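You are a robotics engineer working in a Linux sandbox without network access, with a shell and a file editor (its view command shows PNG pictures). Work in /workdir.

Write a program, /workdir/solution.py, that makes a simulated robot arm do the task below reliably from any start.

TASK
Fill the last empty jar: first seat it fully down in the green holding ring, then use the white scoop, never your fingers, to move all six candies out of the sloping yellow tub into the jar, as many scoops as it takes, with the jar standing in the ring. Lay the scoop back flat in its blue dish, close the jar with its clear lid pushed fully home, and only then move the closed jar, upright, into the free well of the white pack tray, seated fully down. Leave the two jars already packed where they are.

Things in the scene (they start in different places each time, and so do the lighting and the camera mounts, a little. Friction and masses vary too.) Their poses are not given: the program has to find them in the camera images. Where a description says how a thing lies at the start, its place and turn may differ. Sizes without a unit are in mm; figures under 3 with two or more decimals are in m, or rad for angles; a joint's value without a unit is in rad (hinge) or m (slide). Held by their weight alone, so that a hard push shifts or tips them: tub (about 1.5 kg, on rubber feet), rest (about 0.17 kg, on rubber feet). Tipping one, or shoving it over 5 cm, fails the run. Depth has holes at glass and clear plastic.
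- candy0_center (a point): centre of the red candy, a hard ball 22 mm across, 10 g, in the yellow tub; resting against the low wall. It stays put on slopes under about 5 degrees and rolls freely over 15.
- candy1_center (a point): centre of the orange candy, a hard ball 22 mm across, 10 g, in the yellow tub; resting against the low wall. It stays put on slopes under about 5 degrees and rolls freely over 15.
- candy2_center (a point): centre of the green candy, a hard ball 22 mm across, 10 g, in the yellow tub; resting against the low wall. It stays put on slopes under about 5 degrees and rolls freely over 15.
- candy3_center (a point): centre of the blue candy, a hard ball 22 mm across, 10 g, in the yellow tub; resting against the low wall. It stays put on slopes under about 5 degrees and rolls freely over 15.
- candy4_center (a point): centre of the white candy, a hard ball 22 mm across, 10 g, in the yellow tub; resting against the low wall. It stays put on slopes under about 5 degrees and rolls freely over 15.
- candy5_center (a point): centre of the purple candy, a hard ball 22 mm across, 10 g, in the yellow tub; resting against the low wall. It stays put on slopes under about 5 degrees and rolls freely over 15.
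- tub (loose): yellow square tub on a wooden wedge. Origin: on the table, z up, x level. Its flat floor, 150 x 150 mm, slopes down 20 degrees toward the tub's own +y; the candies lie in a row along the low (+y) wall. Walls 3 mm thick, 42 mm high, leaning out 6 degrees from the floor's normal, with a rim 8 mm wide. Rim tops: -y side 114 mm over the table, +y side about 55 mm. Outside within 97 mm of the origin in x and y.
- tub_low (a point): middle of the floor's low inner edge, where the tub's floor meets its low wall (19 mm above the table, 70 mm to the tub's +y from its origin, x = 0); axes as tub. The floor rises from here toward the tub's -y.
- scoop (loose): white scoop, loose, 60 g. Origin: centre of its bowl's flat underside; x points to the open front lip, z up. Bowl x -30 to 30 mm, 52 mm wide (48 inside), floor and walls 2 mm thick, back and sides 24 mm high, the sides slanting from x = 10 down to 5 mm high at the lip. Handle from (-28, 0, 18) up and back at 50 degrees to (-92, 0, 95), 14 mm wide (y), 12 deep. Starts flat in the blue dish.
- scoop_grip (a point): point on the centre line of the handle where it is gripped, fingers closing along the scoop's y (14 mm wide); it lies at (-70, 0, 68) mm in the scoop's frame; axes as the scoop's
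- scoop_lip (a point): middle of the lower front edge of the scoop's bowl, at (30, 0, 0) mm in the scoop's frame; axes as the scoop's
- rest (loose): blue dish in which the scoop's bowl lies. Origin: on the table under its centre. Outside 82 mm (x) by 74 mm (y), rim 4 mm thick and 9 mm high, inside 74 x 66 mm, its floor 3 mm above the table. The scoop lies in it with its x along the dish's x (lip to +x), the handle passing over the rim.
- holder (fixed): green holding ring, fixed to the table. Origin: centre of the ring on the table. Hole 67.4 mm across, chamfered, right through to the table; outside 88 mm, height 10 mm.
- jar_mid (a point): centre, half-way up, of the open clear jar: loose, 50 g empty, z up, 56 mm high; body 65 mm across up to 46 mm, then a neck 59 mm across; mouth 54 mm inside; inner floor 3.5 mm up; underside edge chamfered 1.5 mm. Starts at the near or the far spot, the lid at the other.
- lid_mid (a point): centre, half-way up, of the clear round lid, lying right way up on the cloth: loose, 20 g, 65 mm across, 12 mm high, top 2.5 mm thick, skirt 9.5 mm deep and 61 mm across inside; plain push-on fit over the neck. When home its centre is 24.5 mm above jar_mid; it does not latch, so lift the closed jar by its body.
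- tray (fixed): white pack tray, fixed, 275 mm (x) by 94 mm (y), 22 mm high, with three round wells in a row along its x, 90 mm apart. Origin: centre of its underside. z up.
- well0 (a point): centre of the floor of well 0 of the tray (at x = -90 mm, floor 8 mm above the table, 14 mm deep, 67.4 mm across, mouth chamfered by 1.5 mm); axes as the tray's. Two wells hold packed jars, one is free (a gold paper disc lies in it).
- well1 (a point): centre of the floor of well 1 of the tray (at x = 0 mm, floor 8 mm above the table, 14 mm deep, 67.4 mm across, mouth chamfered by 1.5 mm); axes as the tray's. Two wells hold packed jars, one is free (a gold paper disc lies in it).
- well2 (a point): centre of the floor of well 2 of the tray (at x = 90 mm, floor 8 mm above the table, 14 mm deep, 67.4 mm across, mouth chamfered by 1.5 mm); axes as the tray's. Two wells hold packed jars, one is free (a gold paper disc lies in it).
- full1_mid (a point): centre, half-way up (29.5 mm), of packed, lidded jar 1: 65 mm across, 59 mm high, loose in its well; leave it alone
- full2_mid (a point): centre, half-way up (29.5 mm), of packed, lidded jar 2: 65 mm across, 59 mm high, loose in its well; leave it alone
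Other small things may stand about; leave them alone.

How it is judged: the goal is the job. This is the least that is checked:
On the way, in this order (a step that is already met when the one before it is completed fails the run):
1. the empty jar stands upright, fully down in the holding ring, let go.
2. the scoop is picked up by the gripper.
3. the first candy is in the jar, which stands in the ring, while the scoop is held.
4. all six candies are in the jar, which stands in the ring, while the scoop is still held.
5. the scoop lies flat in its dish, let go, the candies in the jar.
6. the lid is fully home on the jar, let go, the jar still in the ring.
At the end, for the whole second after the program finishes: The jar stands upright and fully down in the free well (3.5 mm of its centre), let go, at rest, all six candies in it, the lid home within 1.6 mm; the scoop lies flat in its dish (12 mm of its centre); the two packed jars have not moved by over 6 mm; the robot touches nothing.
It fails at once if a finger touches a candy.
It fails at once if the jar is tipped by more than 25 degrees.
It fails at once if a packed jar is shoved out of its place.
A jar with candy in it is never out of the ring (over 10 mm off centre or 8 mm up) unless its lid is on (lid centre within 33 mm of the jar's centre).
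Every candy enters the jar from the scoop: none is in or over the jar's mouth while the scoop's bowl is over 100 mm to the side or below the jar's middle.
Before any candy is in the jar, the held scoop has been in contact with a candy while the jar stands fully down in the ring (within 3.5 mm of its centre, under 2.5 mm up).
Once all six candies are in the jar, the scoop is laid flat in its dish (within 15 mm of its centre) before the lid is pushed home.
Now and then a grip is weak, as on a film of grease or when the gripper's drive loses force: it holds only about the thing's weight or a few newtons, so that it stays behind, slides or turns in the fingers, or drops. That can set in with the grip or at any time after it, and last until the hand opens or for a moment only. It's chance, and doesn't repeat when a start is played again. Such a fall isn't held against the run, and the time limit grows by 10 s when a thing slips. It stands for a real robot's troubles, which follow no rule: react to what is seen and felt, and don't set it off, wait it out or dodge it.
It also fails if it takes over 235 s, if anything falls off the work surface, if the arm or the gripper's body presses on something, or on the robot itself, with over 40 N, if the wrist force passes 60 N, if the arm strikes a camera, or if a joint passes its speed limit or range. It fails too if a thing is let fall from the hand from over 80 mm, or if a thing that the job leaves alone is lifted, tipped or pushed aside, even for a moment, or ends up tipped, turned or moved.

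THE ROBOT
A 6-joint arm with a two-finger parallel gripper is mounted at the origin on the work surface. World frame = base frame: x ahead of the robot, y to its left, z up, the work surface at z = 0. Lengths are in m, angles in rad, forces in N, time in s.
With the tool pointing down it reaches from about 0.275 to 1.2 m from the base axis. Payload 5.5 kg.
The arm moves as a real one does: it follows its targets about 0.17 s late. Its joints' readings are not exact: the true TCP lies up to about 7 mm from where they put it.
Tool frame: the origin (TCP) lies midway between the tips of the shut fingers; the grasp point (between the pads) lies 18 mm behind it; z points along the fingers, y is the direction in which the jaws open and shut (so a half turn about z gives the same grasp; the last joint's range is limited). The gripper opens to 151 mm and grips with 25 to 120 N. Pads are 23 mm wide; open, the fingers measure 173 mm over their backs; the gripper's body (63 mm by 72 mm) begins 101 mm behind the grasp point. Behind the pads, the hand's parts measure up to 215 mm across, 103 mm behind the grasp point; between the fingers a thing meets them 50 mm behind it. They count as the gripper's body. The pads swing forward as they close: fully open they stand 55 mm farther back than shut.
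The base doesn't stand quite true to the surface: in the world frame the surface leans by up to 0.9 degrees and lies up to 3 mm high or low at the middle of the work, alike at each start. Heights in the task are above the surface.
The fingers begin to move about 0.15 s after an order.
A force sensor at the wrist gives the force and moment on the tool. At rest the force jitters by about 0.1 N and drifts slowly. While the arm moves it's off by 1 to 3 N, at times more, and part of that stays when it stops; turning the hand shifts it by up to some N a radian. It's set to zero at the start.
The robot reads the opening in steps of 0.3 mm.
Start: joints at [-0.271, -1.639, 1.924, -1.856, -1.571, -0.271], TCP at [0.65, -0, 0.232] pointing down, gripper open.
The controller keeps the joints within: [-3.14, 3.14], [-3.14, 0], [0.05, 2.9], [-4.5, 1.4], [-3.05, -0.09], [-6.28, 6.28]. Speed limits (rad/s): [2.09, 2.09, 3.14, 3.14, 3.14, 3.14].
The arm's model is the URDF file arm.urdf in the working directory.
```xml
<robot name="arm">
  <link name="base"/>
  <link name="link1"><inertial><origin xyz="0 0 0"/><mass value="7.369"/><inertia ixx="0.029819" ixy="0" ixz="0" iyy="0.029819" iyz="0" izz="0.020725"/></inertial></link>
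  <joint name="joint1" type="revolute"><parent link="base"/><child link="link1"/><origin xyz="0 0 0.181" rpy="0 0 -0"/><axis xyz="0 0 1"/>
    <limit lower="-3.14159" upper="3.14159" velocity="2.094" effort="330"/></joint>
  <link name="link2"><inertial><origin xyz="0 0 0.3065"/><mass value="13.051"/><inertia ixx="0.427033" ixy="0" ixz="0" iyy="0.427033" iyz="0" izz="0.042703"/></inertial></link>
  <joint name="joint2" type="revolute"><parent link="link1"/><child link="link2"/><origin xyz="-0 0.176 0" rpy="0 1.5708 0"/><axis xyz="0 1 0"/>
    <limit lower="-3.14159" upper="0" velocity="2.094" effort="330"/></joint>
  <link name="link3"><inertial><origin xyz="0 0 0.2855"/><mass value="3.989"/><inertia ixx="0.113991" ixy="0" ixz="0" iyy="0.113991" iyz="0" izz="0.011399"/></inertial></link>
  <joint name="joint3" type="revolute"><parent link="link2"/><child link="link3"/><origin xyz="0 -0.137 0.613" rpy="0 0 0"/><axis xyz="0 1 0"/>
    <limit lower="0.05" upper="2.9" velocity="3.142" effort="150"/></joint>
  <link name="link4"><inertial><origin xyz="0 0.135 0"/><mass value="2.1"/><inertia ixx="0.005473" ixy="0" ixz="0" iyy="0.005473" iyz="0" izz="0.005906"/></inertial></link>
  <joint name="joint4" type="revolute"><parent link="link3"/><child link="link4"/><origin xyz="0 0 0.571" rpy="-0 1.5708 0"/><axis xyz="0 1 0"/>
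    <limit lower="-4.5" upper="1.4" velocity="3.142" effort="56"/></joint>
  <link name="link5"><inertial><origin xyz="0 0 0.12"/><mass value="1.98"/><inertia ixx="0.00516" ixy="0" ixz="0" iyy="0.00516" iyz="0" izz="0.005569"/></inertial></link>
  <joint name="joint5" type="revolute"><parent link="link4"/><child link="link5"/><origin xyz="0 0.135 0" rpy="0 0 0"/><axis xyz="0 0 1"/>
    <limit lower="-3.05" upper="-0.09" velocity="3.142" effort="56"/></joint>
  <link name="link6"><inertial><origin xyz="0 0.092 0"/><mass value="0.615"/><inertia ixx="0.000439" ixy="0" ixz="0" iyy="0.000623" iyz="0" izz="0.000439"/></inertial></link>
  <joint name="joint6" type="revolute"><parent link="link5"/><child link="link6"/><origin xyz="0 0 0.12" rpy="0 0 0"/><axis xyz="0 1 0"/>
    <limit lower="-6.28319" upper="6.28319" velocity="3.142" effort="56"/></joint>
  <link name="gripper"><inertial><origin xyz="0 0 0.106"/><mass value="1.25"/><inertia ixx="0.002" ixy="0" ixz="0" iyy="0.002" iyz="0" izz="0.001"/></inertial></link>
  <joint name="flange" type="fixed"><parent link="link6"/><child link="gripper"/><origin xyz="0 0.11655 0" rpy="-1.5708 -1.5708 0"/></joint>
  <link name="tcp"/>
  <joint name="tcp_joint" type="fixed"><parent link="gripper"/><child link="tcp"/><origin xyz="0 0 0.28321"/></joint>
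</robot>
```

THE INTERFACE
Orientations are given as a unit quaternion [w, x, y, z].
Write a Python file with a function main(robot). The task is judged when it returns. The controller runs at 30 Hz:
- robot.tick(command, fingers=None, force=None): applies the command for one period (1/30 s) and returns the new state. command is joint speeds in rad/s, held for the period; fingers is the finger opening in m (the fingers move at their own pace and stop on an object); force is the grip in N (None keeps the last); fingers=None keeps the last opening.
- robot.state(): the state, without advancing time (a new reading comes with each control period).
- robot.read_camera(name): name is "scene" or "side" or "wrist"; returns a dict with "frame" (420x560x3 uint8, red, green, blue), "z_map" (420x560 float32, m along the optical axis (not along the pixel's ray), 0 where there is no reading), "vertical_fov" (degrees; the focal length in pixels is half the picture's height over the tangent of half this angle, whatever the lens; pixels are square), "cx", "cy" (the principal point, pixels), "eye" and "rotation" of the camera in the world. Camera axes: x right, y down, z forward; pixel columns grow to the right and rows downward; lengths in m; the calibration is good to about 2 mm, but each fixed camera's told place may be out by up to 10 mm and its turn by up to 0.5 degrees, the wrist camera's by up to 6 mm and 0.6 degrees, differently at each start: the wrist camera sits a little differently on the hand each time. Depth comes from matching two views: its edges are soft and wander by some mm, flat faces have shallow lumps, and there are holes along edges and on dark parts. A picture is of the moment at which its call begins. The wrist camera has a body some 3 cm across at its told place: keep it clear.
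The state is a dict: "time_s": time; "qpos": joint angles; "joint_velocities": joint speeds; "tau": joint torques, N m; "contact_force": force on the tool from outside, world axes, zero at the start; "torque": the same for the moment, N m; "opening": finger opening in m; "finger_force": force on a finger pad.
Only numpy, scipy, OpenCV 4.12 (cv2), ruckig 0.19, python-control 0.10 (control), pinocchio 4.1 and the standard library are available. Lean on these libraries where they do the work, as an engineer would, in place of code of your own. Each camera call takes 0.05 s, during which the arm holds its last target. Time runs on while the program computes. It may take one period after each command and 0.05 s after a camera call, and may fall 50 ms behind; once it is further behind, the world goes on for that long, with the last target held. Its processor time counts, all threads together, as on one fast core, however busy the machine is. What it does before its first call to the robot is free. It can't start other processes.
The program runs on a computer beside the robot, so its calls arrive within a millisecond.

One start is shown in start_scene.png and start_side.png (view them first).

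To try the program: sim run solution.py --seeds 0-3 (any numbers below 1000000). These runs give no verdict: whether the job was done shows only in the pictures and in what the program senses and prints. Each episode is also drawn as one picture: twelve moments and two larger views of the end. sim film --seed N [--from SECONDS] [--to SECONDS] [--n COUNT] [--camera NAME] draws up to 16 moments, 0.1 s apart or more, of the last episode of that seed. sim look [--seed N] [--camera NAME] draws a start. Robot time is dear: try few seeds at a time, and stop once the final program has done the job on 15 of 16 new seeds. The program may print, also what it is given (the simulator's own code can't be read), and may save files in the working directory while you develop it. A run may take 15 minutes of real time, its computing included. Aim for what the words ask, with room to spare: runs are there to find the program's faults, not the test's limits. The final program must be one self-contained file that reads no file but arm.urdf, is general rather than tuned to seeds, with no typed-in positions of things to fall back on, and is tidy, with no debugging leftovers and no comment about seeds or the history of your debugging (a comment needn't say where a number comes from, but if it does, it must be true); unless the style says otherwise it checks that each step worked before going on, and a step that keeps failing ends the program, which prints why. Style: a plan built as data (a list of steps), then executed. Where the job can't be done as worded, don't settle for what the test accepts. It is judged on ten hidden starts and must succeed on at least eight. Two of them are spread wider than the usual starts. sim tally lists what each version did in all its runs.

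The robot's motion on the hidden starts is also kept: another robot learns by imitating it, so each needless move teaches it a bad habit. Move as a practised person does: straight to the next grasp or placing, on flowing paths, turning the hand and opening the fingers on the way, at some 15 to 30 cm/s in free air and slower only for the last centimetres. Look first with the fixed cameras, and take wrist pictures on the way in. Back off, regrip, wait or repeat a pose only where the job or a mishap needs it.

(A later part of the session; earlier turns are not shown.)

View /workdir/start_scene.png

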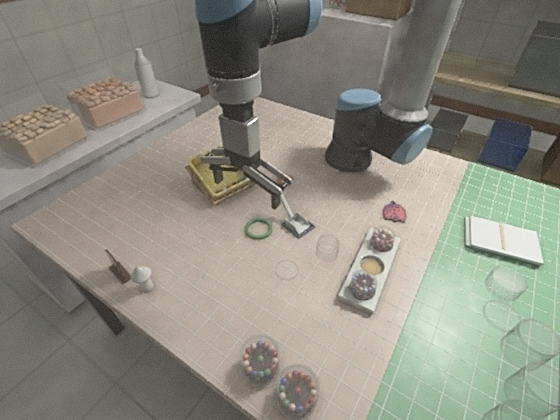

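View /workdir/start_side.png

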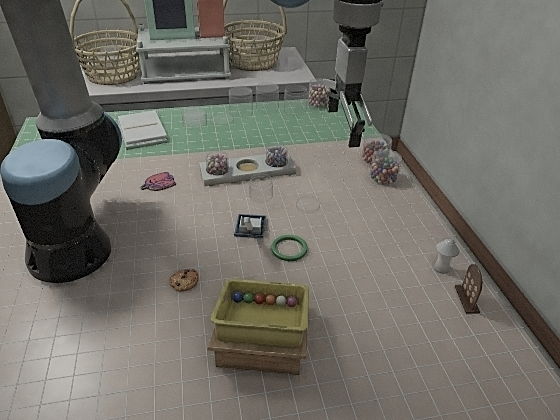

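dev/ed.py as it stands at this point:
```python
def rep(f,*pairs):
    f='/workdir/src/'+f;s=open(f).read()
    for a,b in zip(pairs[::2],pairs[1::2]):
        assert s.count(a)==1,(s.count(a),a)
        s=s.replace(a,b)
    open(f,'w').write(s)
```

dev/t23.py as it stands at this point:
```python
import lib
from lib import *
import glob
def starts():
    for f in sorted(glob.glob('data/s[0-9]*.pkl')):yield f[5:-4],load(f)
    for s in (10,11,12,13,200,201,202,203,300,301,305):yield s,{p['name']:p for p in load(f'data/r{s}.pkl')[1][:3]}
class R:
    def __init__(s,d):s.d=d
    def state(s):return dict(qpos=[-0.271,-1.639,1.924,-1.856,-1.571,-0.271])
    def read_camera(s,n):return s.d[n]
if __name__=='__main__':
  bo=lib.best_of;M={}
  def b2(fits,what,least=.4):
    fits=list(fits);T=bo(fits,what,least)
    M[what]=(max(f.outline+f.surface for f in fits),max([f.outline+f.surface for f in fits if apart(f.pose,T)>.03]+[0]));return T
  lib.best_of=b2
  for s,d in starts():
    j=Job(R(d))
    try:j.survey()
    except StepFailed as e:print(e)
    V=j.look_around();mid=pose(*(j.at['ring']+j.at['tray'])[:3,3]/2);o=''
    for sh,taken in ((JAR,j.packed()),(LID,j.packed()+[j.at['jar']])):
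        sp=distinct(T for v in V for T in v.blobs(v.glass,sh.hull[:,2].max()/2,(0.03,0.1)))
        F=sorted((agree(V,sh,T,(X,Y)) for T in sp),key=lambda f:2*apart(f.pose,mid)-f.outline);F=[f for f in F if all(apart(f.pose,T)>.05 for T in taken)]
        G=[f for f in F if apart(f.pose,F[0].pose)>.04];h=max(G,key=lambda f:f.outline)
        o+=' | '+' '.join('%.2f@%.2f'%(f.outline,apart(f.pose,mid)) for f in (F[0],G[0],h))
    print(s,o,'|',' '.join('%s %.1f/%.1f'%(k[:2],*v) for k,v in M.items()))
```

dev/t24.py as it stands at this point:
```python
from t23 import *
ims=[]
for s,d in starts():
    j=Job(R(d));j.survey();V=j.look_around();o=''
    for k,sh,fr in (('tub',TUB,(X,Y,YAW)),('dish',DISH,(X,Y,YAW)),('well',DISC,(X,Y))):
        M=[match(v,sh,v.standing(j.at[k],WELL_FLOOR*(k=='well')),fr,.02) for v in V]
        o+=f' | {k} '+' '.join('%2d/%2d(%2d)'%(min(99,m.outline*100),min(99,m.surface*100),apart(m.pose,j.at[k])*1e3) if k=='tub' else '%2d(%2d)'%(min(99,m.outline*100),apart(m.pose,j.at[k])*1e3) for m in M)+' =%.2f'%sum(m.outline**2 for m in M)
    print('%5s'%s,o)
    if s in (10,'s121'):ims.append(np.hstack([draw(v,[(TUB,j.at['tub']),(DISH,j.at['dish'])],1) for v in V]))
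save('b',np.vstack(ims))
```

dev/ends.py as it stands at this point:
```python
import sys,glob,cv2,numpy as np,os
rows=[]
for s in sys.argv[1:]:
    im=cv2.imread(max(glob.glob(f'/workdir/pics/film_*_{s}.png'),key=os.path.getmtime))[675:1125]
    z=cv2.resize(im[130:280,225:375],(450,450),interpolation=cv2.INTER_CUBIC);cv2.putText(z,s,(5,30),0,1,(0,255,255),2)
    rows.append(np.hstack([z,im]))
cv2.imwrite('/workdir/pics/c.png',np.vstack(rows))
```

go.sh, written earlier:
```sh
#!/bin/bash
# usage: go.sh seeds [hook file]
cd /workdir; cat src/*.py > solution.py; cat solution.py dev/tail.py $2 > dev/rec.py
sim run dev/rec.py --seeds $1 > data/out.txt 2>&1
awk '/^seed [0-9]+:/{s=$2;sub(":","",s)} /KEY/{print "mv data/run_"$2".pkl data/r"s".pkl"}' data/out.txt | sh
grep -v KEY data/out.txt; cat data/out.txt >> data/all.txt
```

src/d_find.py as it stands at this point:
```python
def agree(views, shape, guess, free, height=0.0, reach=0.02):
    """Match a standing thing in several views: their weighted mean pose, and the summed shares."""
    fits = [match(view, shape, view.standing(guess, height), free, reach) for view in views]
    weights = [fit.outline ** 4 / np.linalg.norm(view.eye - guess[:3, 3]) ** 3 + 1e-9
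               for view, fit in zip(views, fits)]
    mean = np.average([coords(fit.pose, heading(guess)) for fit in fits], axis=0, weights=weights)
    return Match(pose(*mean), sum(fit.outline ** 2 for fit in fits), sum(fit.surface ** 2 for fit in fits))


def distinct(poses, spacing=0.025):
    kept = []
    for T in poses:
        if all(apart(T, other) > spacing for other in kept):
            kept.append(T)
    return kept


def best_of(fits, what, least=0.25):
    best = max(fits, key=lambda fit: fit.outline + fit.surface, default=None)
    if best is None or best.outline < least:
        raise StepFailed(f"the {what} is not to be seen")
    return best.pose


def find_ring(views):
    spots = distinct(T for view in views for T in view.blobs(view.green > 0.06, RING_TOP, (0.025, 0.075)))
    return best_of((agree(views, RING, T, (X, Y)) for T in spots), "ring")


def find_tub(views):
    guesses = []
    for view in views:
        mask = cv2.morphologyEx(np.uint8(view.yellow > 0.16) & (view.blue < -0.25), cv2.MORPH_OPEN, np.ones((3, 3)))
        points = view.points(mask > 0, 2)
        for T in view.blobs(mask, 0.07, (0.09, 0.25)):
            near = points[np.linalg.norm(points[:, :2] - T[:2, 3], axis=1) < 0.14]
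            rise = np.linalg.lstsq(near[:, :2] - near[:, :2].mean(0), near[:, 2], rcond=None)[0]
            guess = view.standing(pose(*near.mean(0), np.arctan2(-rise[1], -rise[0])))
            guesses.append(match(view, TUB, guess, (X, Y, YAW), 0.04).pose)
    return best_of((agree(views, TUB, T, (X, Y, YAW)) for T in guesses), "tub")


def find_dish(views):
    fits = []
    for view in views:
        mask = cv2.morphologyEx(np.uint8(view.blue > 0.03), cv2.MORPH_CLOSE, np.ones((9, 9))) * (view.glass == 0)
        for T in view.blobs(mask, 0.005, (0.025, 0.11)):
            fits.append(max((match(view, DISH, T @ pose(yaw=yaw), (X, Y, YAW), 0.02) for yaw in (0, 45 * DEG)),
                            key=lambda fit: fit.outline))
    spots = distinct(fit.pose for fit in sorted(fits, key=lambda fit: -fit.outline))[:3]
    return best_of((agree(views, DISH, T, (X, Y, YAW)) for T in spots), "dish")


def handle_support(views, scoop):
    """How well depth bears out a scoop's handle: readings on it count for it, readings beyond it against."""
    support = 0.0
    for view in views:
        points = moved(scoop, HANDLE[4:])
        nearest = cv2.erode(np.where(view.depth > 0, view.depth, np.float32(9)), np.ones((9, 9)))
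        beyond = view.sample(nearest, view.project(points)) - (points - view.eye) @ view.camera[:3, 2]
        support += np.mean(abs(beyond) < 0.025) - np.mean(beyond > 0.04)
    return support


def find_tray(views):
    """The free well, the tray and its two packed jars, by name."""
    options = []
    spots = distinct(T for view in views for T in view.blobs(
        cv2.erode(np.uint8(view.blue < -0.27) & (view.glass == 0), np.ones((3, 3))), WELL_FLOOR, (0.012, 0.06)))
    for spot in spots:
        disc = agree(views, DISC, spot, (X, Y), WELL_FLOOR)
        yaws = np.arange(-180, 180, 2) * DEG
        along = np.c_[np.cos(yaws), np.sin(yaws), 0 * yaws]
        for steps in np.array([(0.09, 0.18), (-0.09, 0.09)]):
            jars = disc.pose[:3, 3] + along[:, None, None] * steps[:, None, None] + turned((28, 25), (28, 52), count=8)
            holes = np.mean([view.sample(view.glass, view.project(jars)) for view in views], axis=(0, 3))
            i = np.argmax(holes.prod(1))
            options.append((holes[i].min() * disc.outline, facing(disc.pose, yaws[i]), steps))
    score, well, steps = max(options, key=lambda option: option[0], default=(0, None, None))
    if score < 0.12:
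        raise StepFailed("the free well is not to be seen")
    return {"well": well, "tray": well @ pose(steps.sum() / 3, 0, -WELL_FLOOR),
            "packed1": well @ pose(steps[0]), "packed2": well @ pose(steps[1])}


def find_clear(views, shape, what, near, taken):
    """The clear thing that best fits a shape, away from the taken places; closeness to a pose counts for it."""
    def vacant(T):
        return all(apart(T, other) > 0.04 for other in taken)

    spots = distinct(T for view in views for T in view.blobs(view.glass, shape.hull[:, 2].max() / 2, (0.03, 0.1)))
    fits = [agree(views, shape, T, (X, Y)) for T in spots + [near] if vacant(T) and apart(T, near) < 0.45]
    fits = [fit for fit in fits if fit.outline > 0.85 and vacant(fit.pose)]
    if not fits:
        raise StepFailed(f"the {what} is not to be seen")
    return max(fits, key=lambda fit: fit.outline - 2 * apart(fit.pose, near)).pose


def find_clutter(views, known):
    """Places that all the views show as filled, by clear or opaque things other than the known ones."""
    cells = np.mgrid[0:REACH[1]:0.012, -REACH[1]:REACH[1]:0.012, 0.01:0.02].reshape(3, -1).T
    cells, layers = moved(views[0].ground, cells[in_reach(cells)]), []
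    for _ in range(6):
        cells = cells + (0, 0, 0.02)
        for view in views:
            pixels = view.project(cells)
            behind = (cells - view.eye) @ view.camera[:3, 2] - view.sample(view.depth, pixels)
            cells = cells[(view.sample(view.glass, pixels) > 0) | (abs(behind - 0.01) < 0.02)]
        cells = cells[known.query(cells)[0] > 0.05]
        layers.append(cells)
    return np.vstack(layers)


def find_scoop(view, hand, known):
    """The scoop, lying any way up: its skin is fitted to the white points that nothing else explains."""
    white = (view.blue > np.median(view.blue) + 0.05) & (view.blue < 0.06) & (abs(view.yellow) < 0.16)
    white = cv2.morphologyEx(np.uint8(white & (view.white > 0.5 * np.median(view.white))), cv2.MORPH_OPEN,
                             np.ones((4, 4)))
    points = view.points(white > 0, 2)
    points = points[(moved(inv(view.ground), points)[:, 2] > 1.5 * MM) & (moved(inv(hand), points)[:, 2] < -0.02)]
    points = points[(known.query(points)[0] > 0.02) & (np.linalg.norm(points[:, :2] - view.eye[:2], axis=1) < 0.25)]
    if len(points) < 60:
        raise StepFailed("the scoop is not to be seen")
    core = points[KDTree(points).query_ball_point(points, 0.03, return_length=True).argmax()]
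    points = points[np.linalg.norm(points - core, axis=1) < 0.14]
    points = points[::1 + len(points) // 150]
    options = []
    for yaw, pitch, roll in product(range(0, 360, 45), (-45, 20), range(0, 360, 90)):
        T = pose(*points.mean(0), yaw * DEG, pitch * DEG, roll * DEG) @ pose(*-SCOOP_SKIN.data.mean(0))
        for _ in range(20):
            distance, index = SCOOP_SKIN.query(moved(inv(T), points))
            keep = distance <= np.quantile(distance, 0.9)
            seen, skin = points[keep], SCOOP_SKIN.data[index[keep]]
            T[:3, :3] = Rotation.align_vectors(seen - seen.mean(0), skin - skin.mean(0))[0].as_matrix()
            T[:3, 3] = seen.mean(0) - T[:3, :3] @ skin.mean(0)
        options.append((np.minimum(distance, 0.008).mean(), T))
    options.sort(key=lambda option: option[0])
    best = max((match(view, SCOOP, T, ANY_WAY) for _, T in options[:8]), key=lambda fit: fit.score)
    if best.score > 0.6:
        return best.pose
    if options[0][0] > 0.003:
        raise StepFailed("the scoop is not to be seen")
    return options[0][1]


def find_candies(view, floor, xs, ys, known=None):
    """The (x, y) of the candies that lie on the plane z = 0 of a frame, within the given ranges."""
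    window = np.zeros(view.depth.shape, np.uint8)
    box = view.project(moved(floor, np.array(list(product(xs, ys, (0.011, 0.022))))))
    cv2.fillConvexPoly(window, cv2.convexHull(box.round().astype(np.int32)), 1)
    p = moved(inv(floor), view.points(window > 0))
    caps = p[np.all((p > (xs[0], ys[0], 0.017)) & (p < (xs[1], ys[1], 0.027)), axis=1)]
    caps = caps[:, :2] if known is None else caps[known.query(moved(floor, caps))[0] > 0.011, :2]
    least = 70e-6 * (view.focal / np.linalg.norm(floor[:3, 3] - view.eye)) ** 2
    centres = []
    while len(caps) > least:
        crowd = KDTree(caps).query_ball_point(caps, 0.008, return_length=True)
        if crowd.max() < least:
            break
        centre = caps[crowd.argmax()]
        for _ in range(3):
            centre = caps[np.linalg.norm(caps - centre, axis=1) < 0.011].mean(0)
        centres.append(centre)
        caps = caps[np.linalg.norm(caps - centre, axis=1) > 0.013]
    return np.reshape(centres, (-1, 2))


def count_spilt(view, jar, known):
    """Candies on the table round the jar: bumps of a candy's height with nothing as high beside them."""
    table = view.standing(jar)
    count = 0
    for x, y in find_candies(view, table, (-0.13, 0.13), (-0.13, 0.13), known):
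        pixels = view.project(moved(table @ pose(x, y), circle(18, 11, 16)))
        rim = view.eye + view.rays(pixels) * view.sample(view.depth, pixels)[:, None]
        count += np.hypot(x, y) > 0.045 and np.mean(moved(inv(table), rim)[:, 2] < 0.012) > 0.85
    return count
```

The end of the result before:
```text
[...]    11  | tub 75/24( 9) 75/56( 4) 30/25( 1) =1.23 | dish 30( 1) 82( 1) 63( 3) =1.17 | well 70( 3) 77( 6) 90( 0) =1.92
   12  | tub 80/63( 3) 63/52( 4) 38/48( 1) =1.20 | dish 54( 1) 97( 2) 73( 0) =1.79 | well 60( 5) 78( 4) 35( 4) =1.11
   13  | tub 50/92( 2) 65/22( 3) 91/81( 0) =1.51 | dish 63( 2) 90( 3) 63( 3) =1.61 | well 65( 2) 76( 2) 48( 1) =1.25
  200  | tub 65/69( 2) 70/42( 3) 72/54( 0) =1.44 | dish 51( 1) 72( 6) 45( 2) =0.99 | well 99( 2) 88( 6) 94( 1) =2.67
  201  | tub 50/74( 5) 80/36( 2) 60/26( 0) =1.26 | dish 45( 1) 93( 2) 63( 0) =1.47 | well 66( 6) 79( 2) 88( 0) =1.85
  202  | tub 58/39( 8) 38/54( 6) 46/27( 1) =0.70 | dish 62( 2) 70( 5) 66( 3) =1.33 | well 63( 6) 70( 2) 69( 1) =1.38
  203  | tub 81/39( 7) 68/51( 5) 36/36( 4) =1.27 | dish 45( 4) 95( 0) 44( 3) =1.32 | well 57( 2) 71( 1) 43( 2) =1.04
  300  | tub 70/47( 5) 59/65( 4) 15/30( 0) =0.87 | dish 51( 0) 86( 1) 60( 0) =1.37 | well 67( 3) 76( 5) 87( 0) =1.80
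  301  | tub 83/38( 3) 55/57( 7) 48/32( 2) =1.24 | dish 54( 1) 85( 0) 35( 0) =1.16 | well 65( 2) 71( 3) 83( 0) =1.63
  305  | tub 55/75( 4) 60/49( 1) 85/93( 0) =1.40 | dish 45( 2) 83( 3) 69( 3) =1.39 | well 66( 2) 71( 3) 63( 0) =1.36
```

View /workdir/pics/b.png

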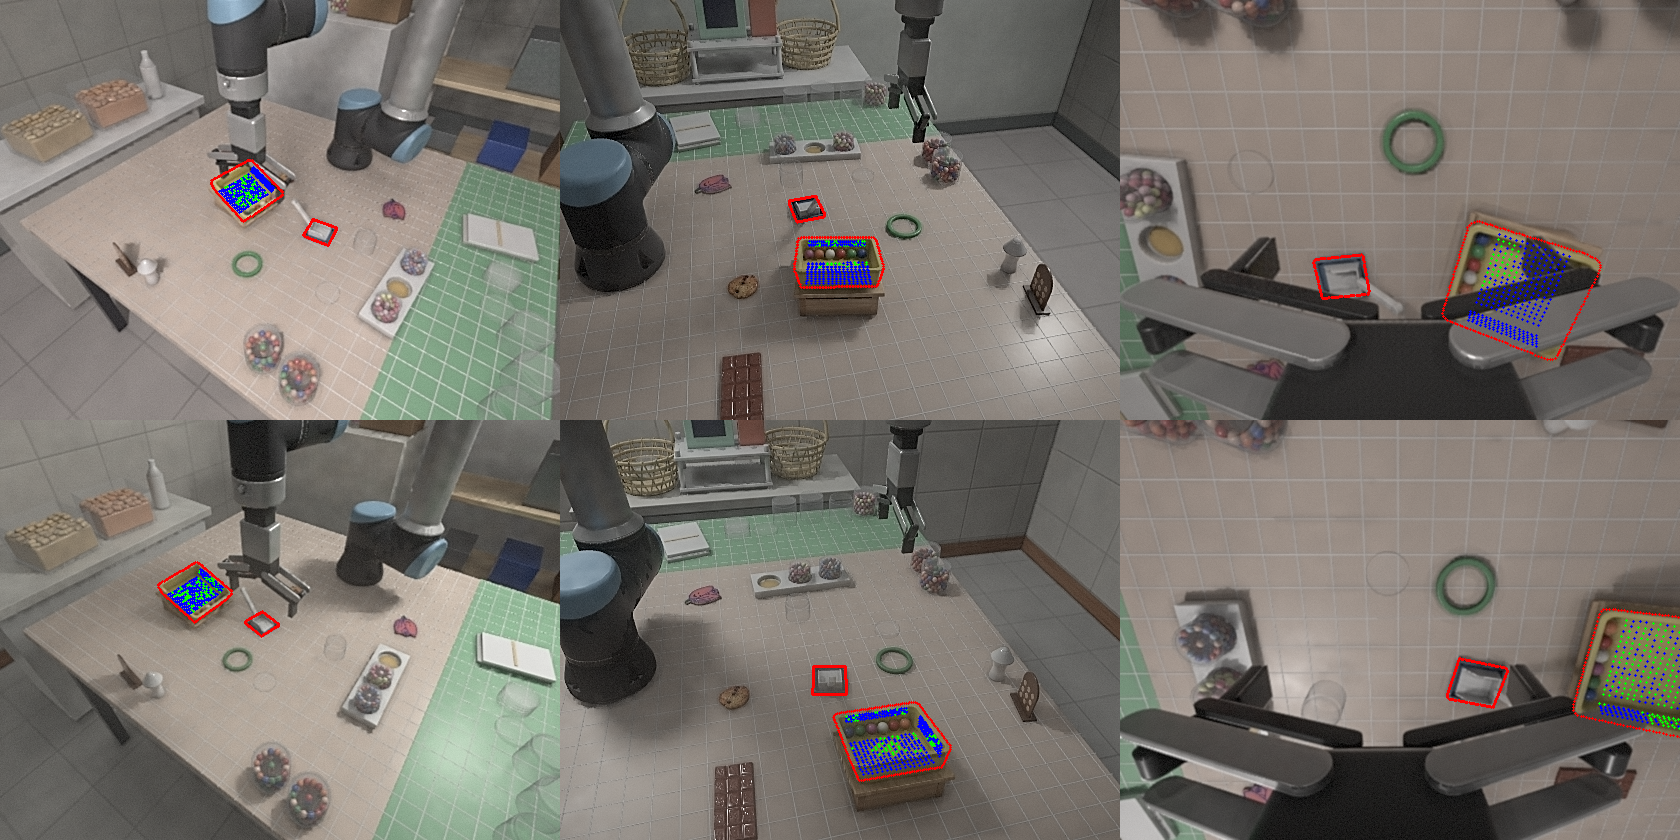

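```bash
cd /workdir/dev && python3 - <<'E'
from ed import rep
rep('d_find.py','def best_of(fits, what, least=0.4)','def best_of(fits, what, least=0.25)')
E
cd ..; cat > dev/t25.py <<'E'
from t23 import *
from multiprocessing import Pool
G={'dark':(.65,.65,.65),'bright':(1.3,1.3,1.3),'warm':(1.05,1,.94),'cool':(.95,1,1.06),'green':(.97,1.03,.97),'mag':(1.03,.97,1.03),'cam':(1,1,1)}
def one(a):
    s,d=a;j0=Job(R(d));j0.survey();out=[];rng=np.random.default_rng(1)
    v=j0.look();tint=(round(float(np.median(v.blue)),3),round(float(np.median(v.green)),3))
    for n,g in G.items():
        e={k:dict(d[k],frame=np.clip(d[k]['frame']*np.array(g),0,255).astype(np.uint8),eye=np.array(d[k]['eye'])+(n=='cam')*unit(rng.normal(size=3))*(.003 if k=='wrist' else .008)) for k in('scene','side','wrist')}
        j=Job(R(e))
        try:j.survey()
        except StepFailed as x:out.append((n,str(x)));continue
        bad=[(k,round(apart(j.at[k],j0.at[k])*1e3)) for k in j.at if 'packed' not in k and (apart(j.at[k],j0.at[k])>.012 or k in('tub','dish') and abs(wrap(heading(j.at[k])-heading(j0.at[k])))>.2)]
        if bad:out.append((n,bad))
    return s,out,tint
T=[]
for s,o,t in Pool(4).imap(one,starts()):
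    T.append(t)
    if o:print(s,t,o)
print(np.min(T,0),np.max(T,0),np.std(T,0))
E
OMP_NUM_THREADS=1 python3 dev/t25.py
```

```text
s0 (-0.126, -0.072) [('mag', 'the tub is not to be seen')]
s1 (-0.121, -0.066) [('cool', 'the free well is not to be seen'), ('mag', 'the tub is not to be seen')]
s100 (-0.128, -0.077) [('cool', 'the free well is not to be seen'), ('mag', 'the tub is not to be seen')]
s101 (-0.122, -0.066) [('mag', 'the tub is not to be seen')]
s102 (-0.124, -0.075) [('mag', 'the tub is not to be seen')]
s103 (-0.121, -0.076) [('warm', 'the dish is not to be seen')]
s104 (-0.114, -0.066) [('mag', 'the tub is not to be seen')]
s105 (-0.113, -0.059) [('mag', 'the tub is not to be seen')]
s106 (-0.118, -0.071) [('warm', 'the dish is not to be seen'), ('mag', 'the tub is not to be seen')]
s107 (-0.115, -0.064) [('cool', 'the free well is not to be seen'), ('mag', 'the tub is not to be seen')]
s108 (-0.116, -0.072) [('mag', 'the tub is not to be seen')]
s109 (-0.11, -0.06) [('mag', 'the tub is not to be seen')]
s112 (-0.122, -0.073) [('mag', 'the tub is not to be seen')]
s113 (-0.116, -0.067) [('mag', 'the tub is not to be seen')]
s115 (-0.136, -0.074) [('mag', 'the tub is not to be seen')]
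s117 (-0.122, -0.077) [('mag', 'the tub is not to be seen')]
s118 (-0.139, -0.08) [('mag', 'the tub is not to be seen')]
s119 (-0.126, -0.07) [('mag', 'the tub is not to be seen')]
s120 (-0.124, -0.075) [('mag', 'the tub is not to be seen')]
s121 (-0.135, -0.079) [('mag', 'the tub is not to be seen')]
s123 (-0.13, -0.075) [('mag', 'the tub is not to be seen')]
s124 (-0.126, -0.072) [('mag', 'the tub is not to be seen')]
s125 (-0.115, -0.062) [('mag', 'the tub is not to be seen')]
s126 (-0.126, -0.076) [('mag', 'the tub is not to be seen')]
s127 (-0.125, -0.071) [('cool', 'the free well is not to be seen'), ('mag', 'the tub is not to be seen')]
s128 (-0.116, -0.063) [('mag', 'the tub is not to be seen')]
s129 (-0.119, -0.068) [('warm', 'the dish is not to be seen'), ('mag', 'the tub is not to be seen')]
s130 (-0.121, -0.068) [('mag', 'the tub is not to be seen')]
s131 (-0.123, -0.074) [('mag', 'the tub is not to be seen')]
s132 (-0.121, -0.073) [('mag', 'the tub is not to be seen')]
s134 (-0.117, -0.073) [('mag', 'the tub is not to be seen')]
s135 (-0.122, -0.075) [('mag', 'the tub is not to be seen')]
s2 (-0.121, -0.075) [('mag', 'the tub is not to be seen')]
s3 (-0.121, -0.069) [('cool', 'the dish is not to be seen')]
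s4 (-0.119, -0.062) [('warm', 'the dish is not to be seen'), ('mag', 'the tub is not to be seen')]
10 (-0.118, -0.07) [('cool', 'the free well is not to be seen'), ('mag', 'the tub is not to be seen')]
11 (-0.118, -0.067) [('mag', 'the tub is not to be seen')]
12 (-0.108, -0.065) [('mag', 'the tub is not to be seen')]
13 (-0.12, -0.07) [('mag', 'the tub is not to be seen')]
200 (-0.13, -0.072) [('mag', 'the tub is not to be seen')]
201 (-0.133, -0.072) [('mag', 'the tub is not to be seen')]
203 (-0.115, -0.069) [('cool', 'the free well is not to be seen'), ('mag', 'the tub is not to be seen')]
305 (-0.129, -0.071) [('mag', 'the tub is not to be seen')]
[-0.14 -0.08] [-0.11 -0.06] [0.01 0.  ]
```

```bash
cd /workdir; sed -i "s/^G=.*/G={'warm':(1.02,1,.98),'cool':(.98,1,1.02),'green':(.99,1.01,.99),'mag':(1.01,.99,1.01)}/" dev/t25.py; OMP_NUM_THREADS=1 python3 dev/t25.py; cat > dev/t26.py <<'E'
from t23 import *
A=[]
for s,d in starts():
    j=Job(R(d));j.survey();V=j.look_around();r=[]
    for v in V:
        y=v.sample(v.yellow,v.project(moved(j.at['tub'],TUB.faces[:,:3])),np.nan);r+=[np.nanpercentile(y,60) if np.isfinite(y).any() else np.nan,np.median(v.yellow)]
    A.append(r)
print(np.nanpercentile(A,[0,10,50,100],axis=0))
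E
python3 dev/t26.py
```

```text
[-0.14 -0.08] [-0.11 -0.06] [0.01 0.  ]
[[ 0.19 -0.02  0.28 -0.02  0.01 -0.03]
 [ 0.23  0.01  0.29 -0.    0.13 -0.03]
 [ 0.29  0.02  0.31  0.    0.24 -0.02]
 [ 0.34  0.05  0.34  0.02  0.29 -0.  ]]
```

```bash
cd /workdir; sed -i 's/view.yellow > 0.2)/view.yellow > 0.16)/' src/d_find.py; sed -i "s/^G=.*/G={'warm':(1.03,1,.97),'cool':(.97,1,1.03),'green':(.98,1.02,.98),'mag':(1.02,.98,1.02)}/" dev/t25.py; OMP_NUM_THREADS=1 python3 dev/t25.py; python3 dev/t24.py | awk -F'=' '{print $2+0}' | sort -n | head -3
```

```text
[-0.14 -0.08] [-0.11 -0.06] [0.01 0.  ]
0.61
0.64
0.7
```

```bash
cd /workdir; cat src/*.py > solution.py; python3 -m pyflakes solution.py; awk 'length>120' solution.py; md5sum solution.py; echo ---- >> data/final.txt; sim run solution.py --seeds 305,400-402 | tee -a data/final.txt; python3 dev/ends.py 305 400 401 402
```

View /workdir/pics/c.png

```text
06d6d59ae4a391d81a0e7e18cd08897c  solution.py
seed 305: ran (46.68 s, 1.3 s of it while the program computed)
  peaks (forces smoothed over 0.04 s; joint_speed as a share of its limit): {'wrist_N': 11.18, 'joint_speed': 0.42}
  printed:
    The jar is filled, closed and packed.
seed 400: ran (45.6 s, 1.42 s of it while the program computed)
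  peaks (forces smoothed over 0.04 s; joint_speed as a share of its limit): {'wrist_N': 8.65, 'joint_speed': 0.46}
  printed:
    The jar is filled, closed and packed.
seed 401: ran (49.78 s, 1.12 s of it while the program computed)
  peaks (forces smoothed over 0.04 s; joint_speed as a share of its limit): {'wrist_N': 9.07, 'joint_speed': 0.54}
  printed:
    The jar is filled, closed and packed.
seed 402: ran (49.03 s, 0.82 s of it while the program computed)
  peaks (forces smoothed over 0.04 s; joint_speed as a share of its limit): {'wrist_N': 9.41, 'joint_speed': 0.47}
  printed:
    scoop the candies into the jar: the grip on the scoop is weak
    The jar is filled, closed and packed.
seed 305 drawn, picture: /workdir/pics/film_99_305.png
seed 400 drawn, picture: /workdir/pics/film_99_400.png
seed 401 drawn, picture: /workdir/pics/film_99_401.png
seed 402 drawn, picture: /workdir/pics/film_99_402.png
4 run
```

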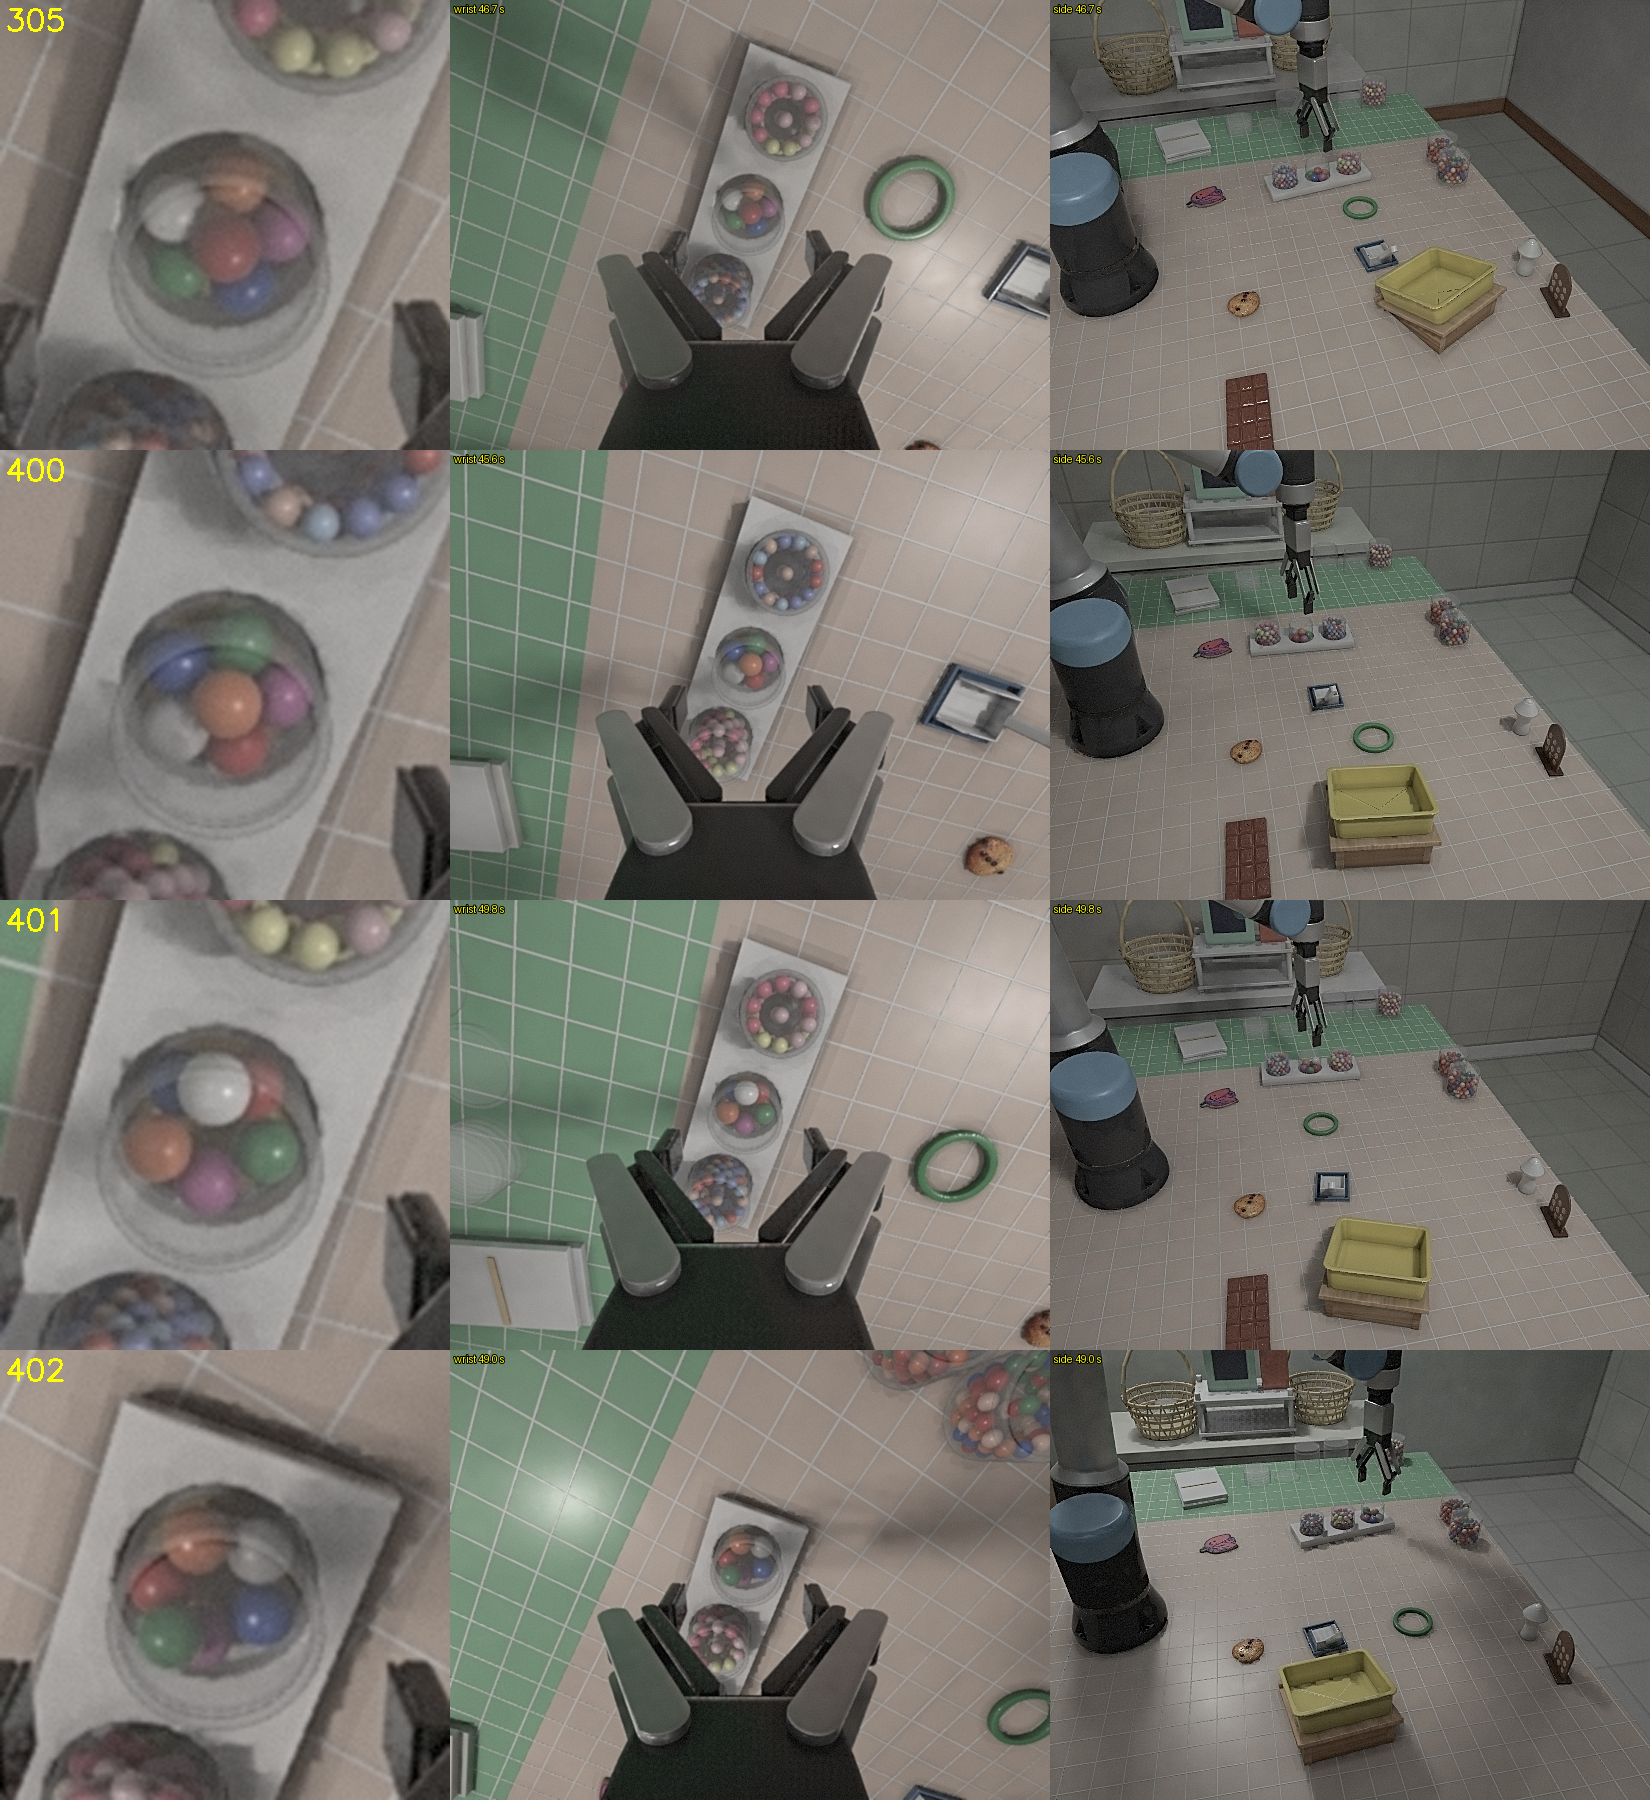

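```bash
cd /workdir; sim run solution.py --seeds 403-406 | tee -a data/final.txt; python3 dev/ends.py 403 404 405 406
```

View /workdir/pics/c.png

```text
seed 403: ran (48.12 s, 1.3 s of it while the program computed)
  peaks (forces smoothed over 0.04 s; joint_speed as a share of its limit): {'wrist_N': 8.18, 'joint_speed': 0.4}
  printed:
    The jar is filled, closed and packed.
seed 404: ran (49.67 s, 1.08 s of it while the program computed)
  peaks (forces smoothed over 0.04 s; joint_speed as a share of its limit): {'wrist_N': 8.99, 'joint_speed': 0.6}
  printed:
    The jar is filled, closed and packed.
seed 405: ran (54.66 s, 1.07 s of it while the program computed)
  peaks (forces smoothed over 0.04 s; joint_speed as a share of its limit): {'wrist_N': 27.21, 'joint_speed': 0.62}
  printed:
    close the jar: the grip on the lid is weak
    close the jar: the lid does not go home
    The jar is filled, closed and packed.
seed 406: ran (51.72 s, 1.33 s of it while the program computed)
  peaks (forces smoothed over 0.04 s; joint_speed as a share of its limit): {'wrist_N': 8.97, 'joint_speed': 0.59}
  printed:
    scoop the candies into the jar: the grip on the scoop is weak
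    pack the jar: the grip on the jar is weak
    The jar is filled, closed and packed.
seed 403 drawn, picture: /workdir/pics/film_103_403.png
seed 404 drawn, picture: /workdir/pics/film_103_404.png
seed 405 drawn, picture: /workdir/pics/film_103_405.png
seed 406 drawn, picture: /workdir/pics/film_103_406.png
4 run
```

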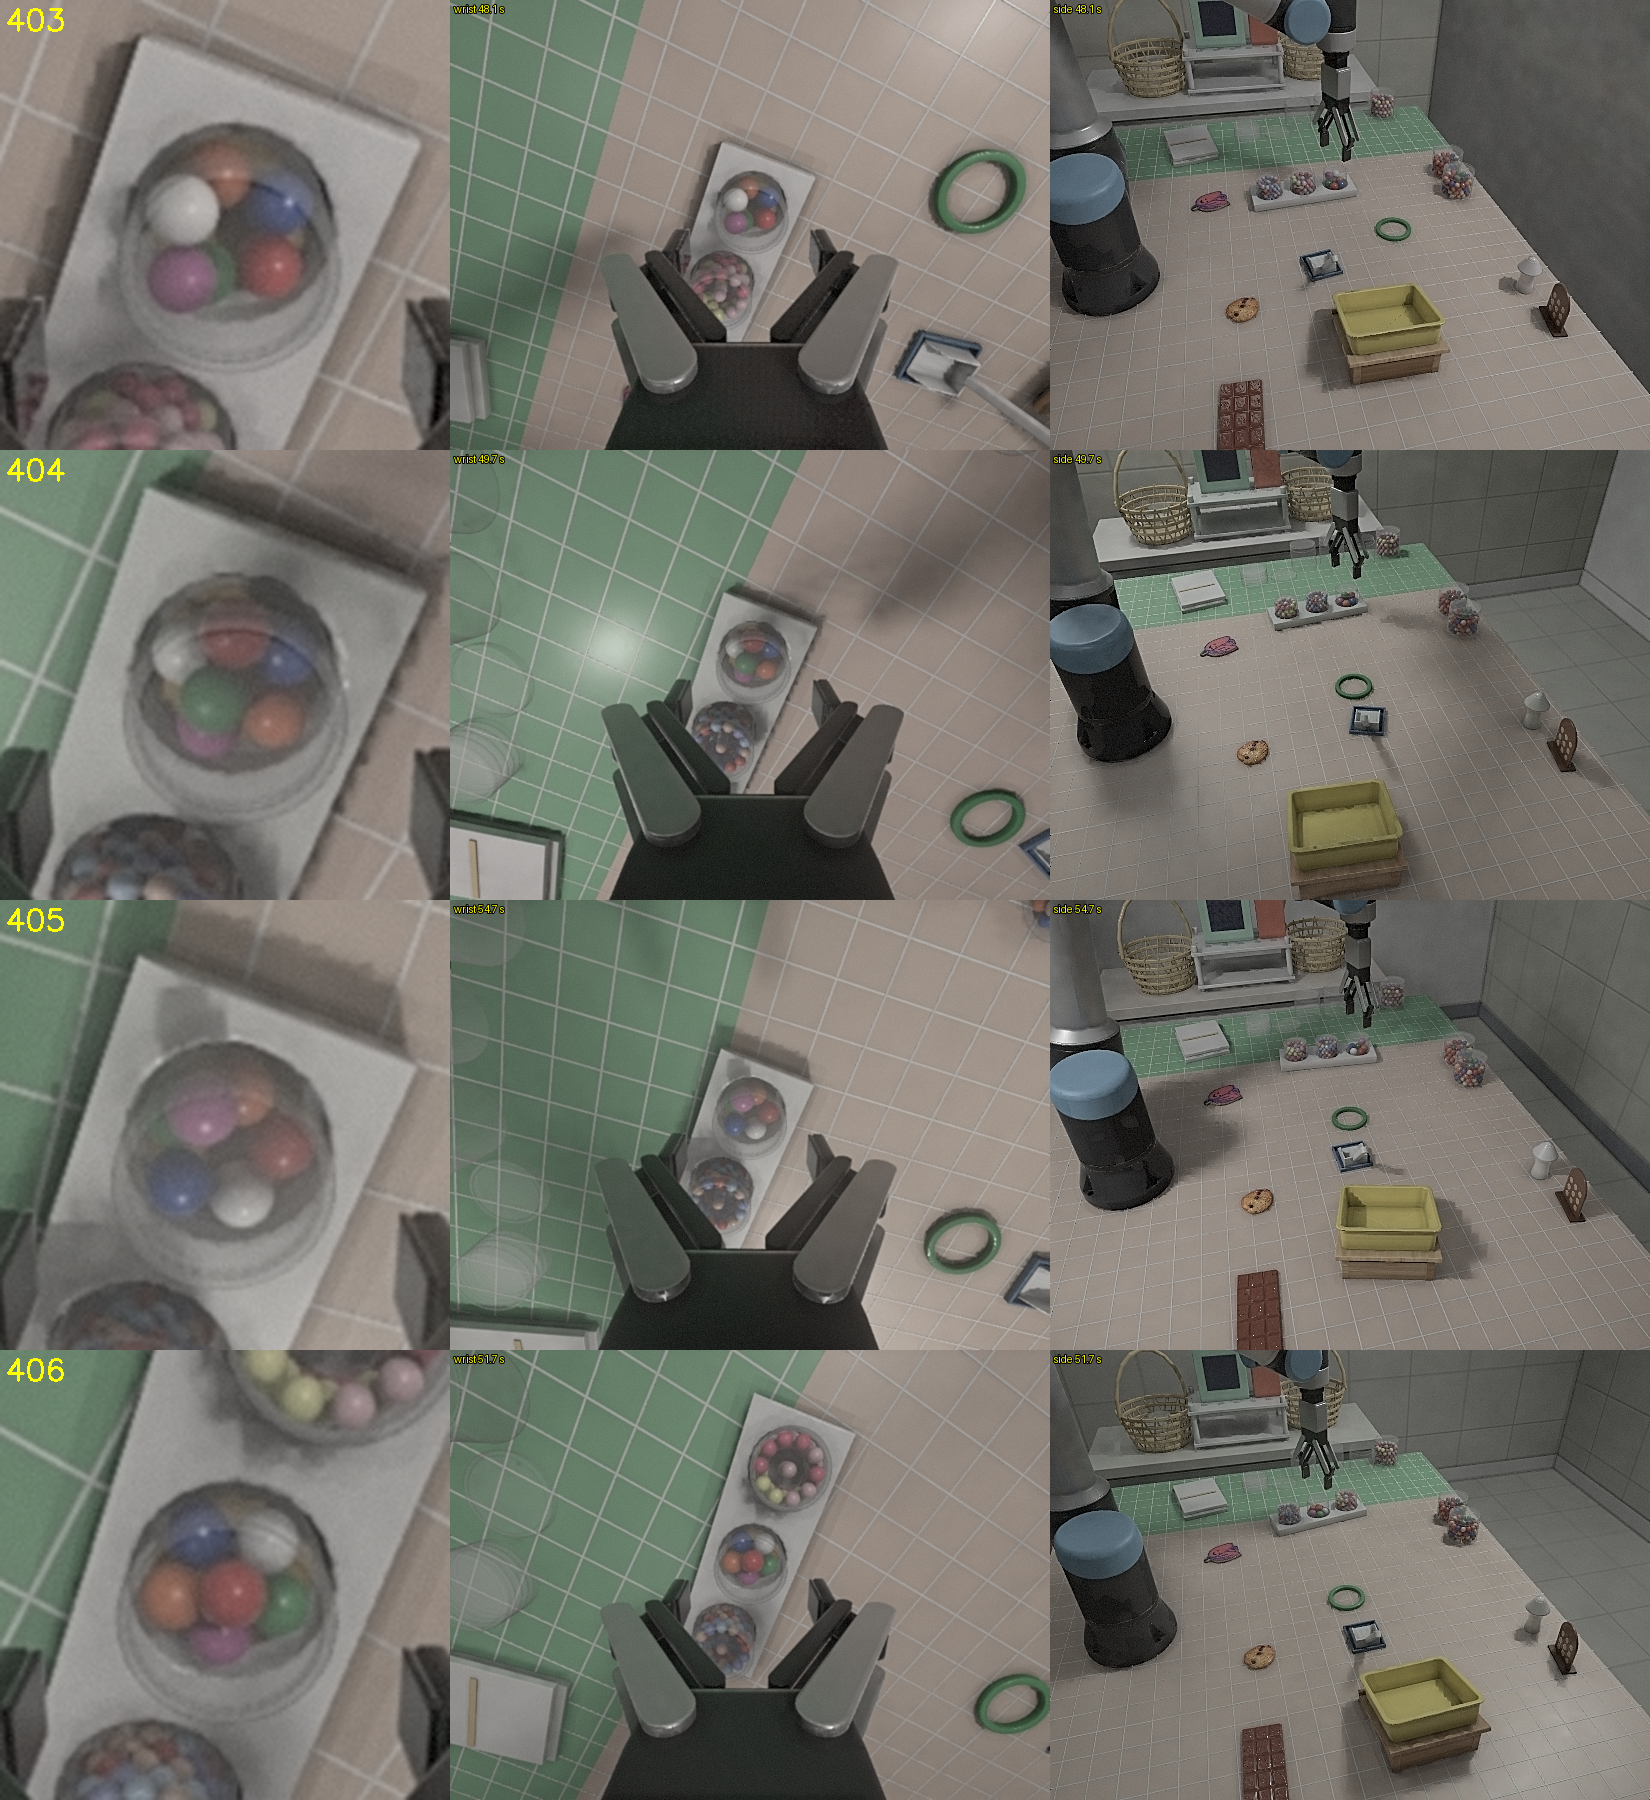

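```bash
cd /workdir; cp $(sim film --seed 405 --from 38 --to 50 --n 16 --camera wrist | awk '{print $2}') pics/d.png; dev/go.sh 405; python3 dev/sum.py 405; python3 dev/rep.py 405 35 46 | cut -c1-140
```

View /workdir/pics/d.png

```text
seed 405: ran (48.97 s, 0.75 s of it while the program computed)
  peaks (forces smoothed over 0.04 s; joint_speed as a share of its limit): {'wrist_N': 27.05, 'joint_speed': 0.63}
  printed:
    The jar is filled, closed and packed.
seed 405 drawn, picture: /workdir/pics/film_104_405.png
1 run
== seed 405 T 47.7 Fmax 29 at 6.3 weak [] gaps []
  press [(2.2, [1.0, 1.8, 0.3]), (0.8, [-0.0, 0.0, 0.1]), (1.1, [0.1, -0.0, 0.9]), (1.4, [-0.1, -0.0, 0.2])]
  pitch [0.0, 0.3, 0.2, 0.7, 0.6, 0.9, 1.0, 1.5, -0.0, 0.0] x [0.6, -0.1, 0.0]
   JAR:[100,100] None:[99,99,85,85,81,80] JAR_BODY:[100,99] RING:[90] SCOOP:[85,85,72,82,75,81,73,78,83] TUB:[81,85,81] JAR_IN_RING:[100,81,78] DISH:[66] LID:[99] SEATED_JAR:[43] CLOSED_JAR:[100,85] DISC:[49]
35.53   pressed True [-0.0, 0.0, 0.1] [-0.2, -0.4, 1.9]
35.53 let_go []
35.83     pic17 SCOOP [484.7 -53.    2.8  92.1  -0.3  -0.6] d[0.2 0.6 0. ] 0.78 0.88
35.92 pick ['lid', 'jar']
37.82     pic18 LID [609.  164.6   3.7  54.6  -1.   -0.3] d[1.6 0.9 0. ] 0.99 0.99
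38.43 grasp []
38.87 put ['lid', 'jar']
40.0     pic19 SEATED_JAR [511.   86.7   1.5  16.   -0.8   0.4] d[1.9 0.7 0. ] 0.43 0.43
40.0     pic19 None [514.7  90.  105.5  18.1   0.5   0.7] d[0.2 0.1 0.8] 0.85 0.85
40.08   in_hand [-0.1, 0.0, 4.3, 0.0, -0.0, -0.0]
40.45 press_home []
41.55   pressed True [0.1, -0.0, 0.9] [-1.0, -0.1, 5.2]
41.55 let_go []
41.85     pic20 CLOSED_JAR [510.9  86.4   1.9  16.   -0.8   0.5] d[-0.2 -0.3 -0. ] 1.00 1.00
41.93 pick ['jar', 'well']
42.5 grasp []
42.9 put ['jar', 'well']
44.63     pic21 DISC [605.4 383.2  14.5  16.   -1.    0.7] d[2.2 1.  0. ] 0.49 0.49
44.63     pic21 None [601.1 375.4  68.5  16.   -0.7   0.5] d[-0.1 -0.  -0. ] 0.81 0.81
44.63     pic21 JAR_BODY [601.2 375.5  68.5  16.   -0.7   0.5] d[0.1 0.  0. ] 0.99 0.99
44.72   in_hand [0.0, -0.0, -14.2, -0.0, 0.0, 0.0]
45.02 press_home []
gaps []
```

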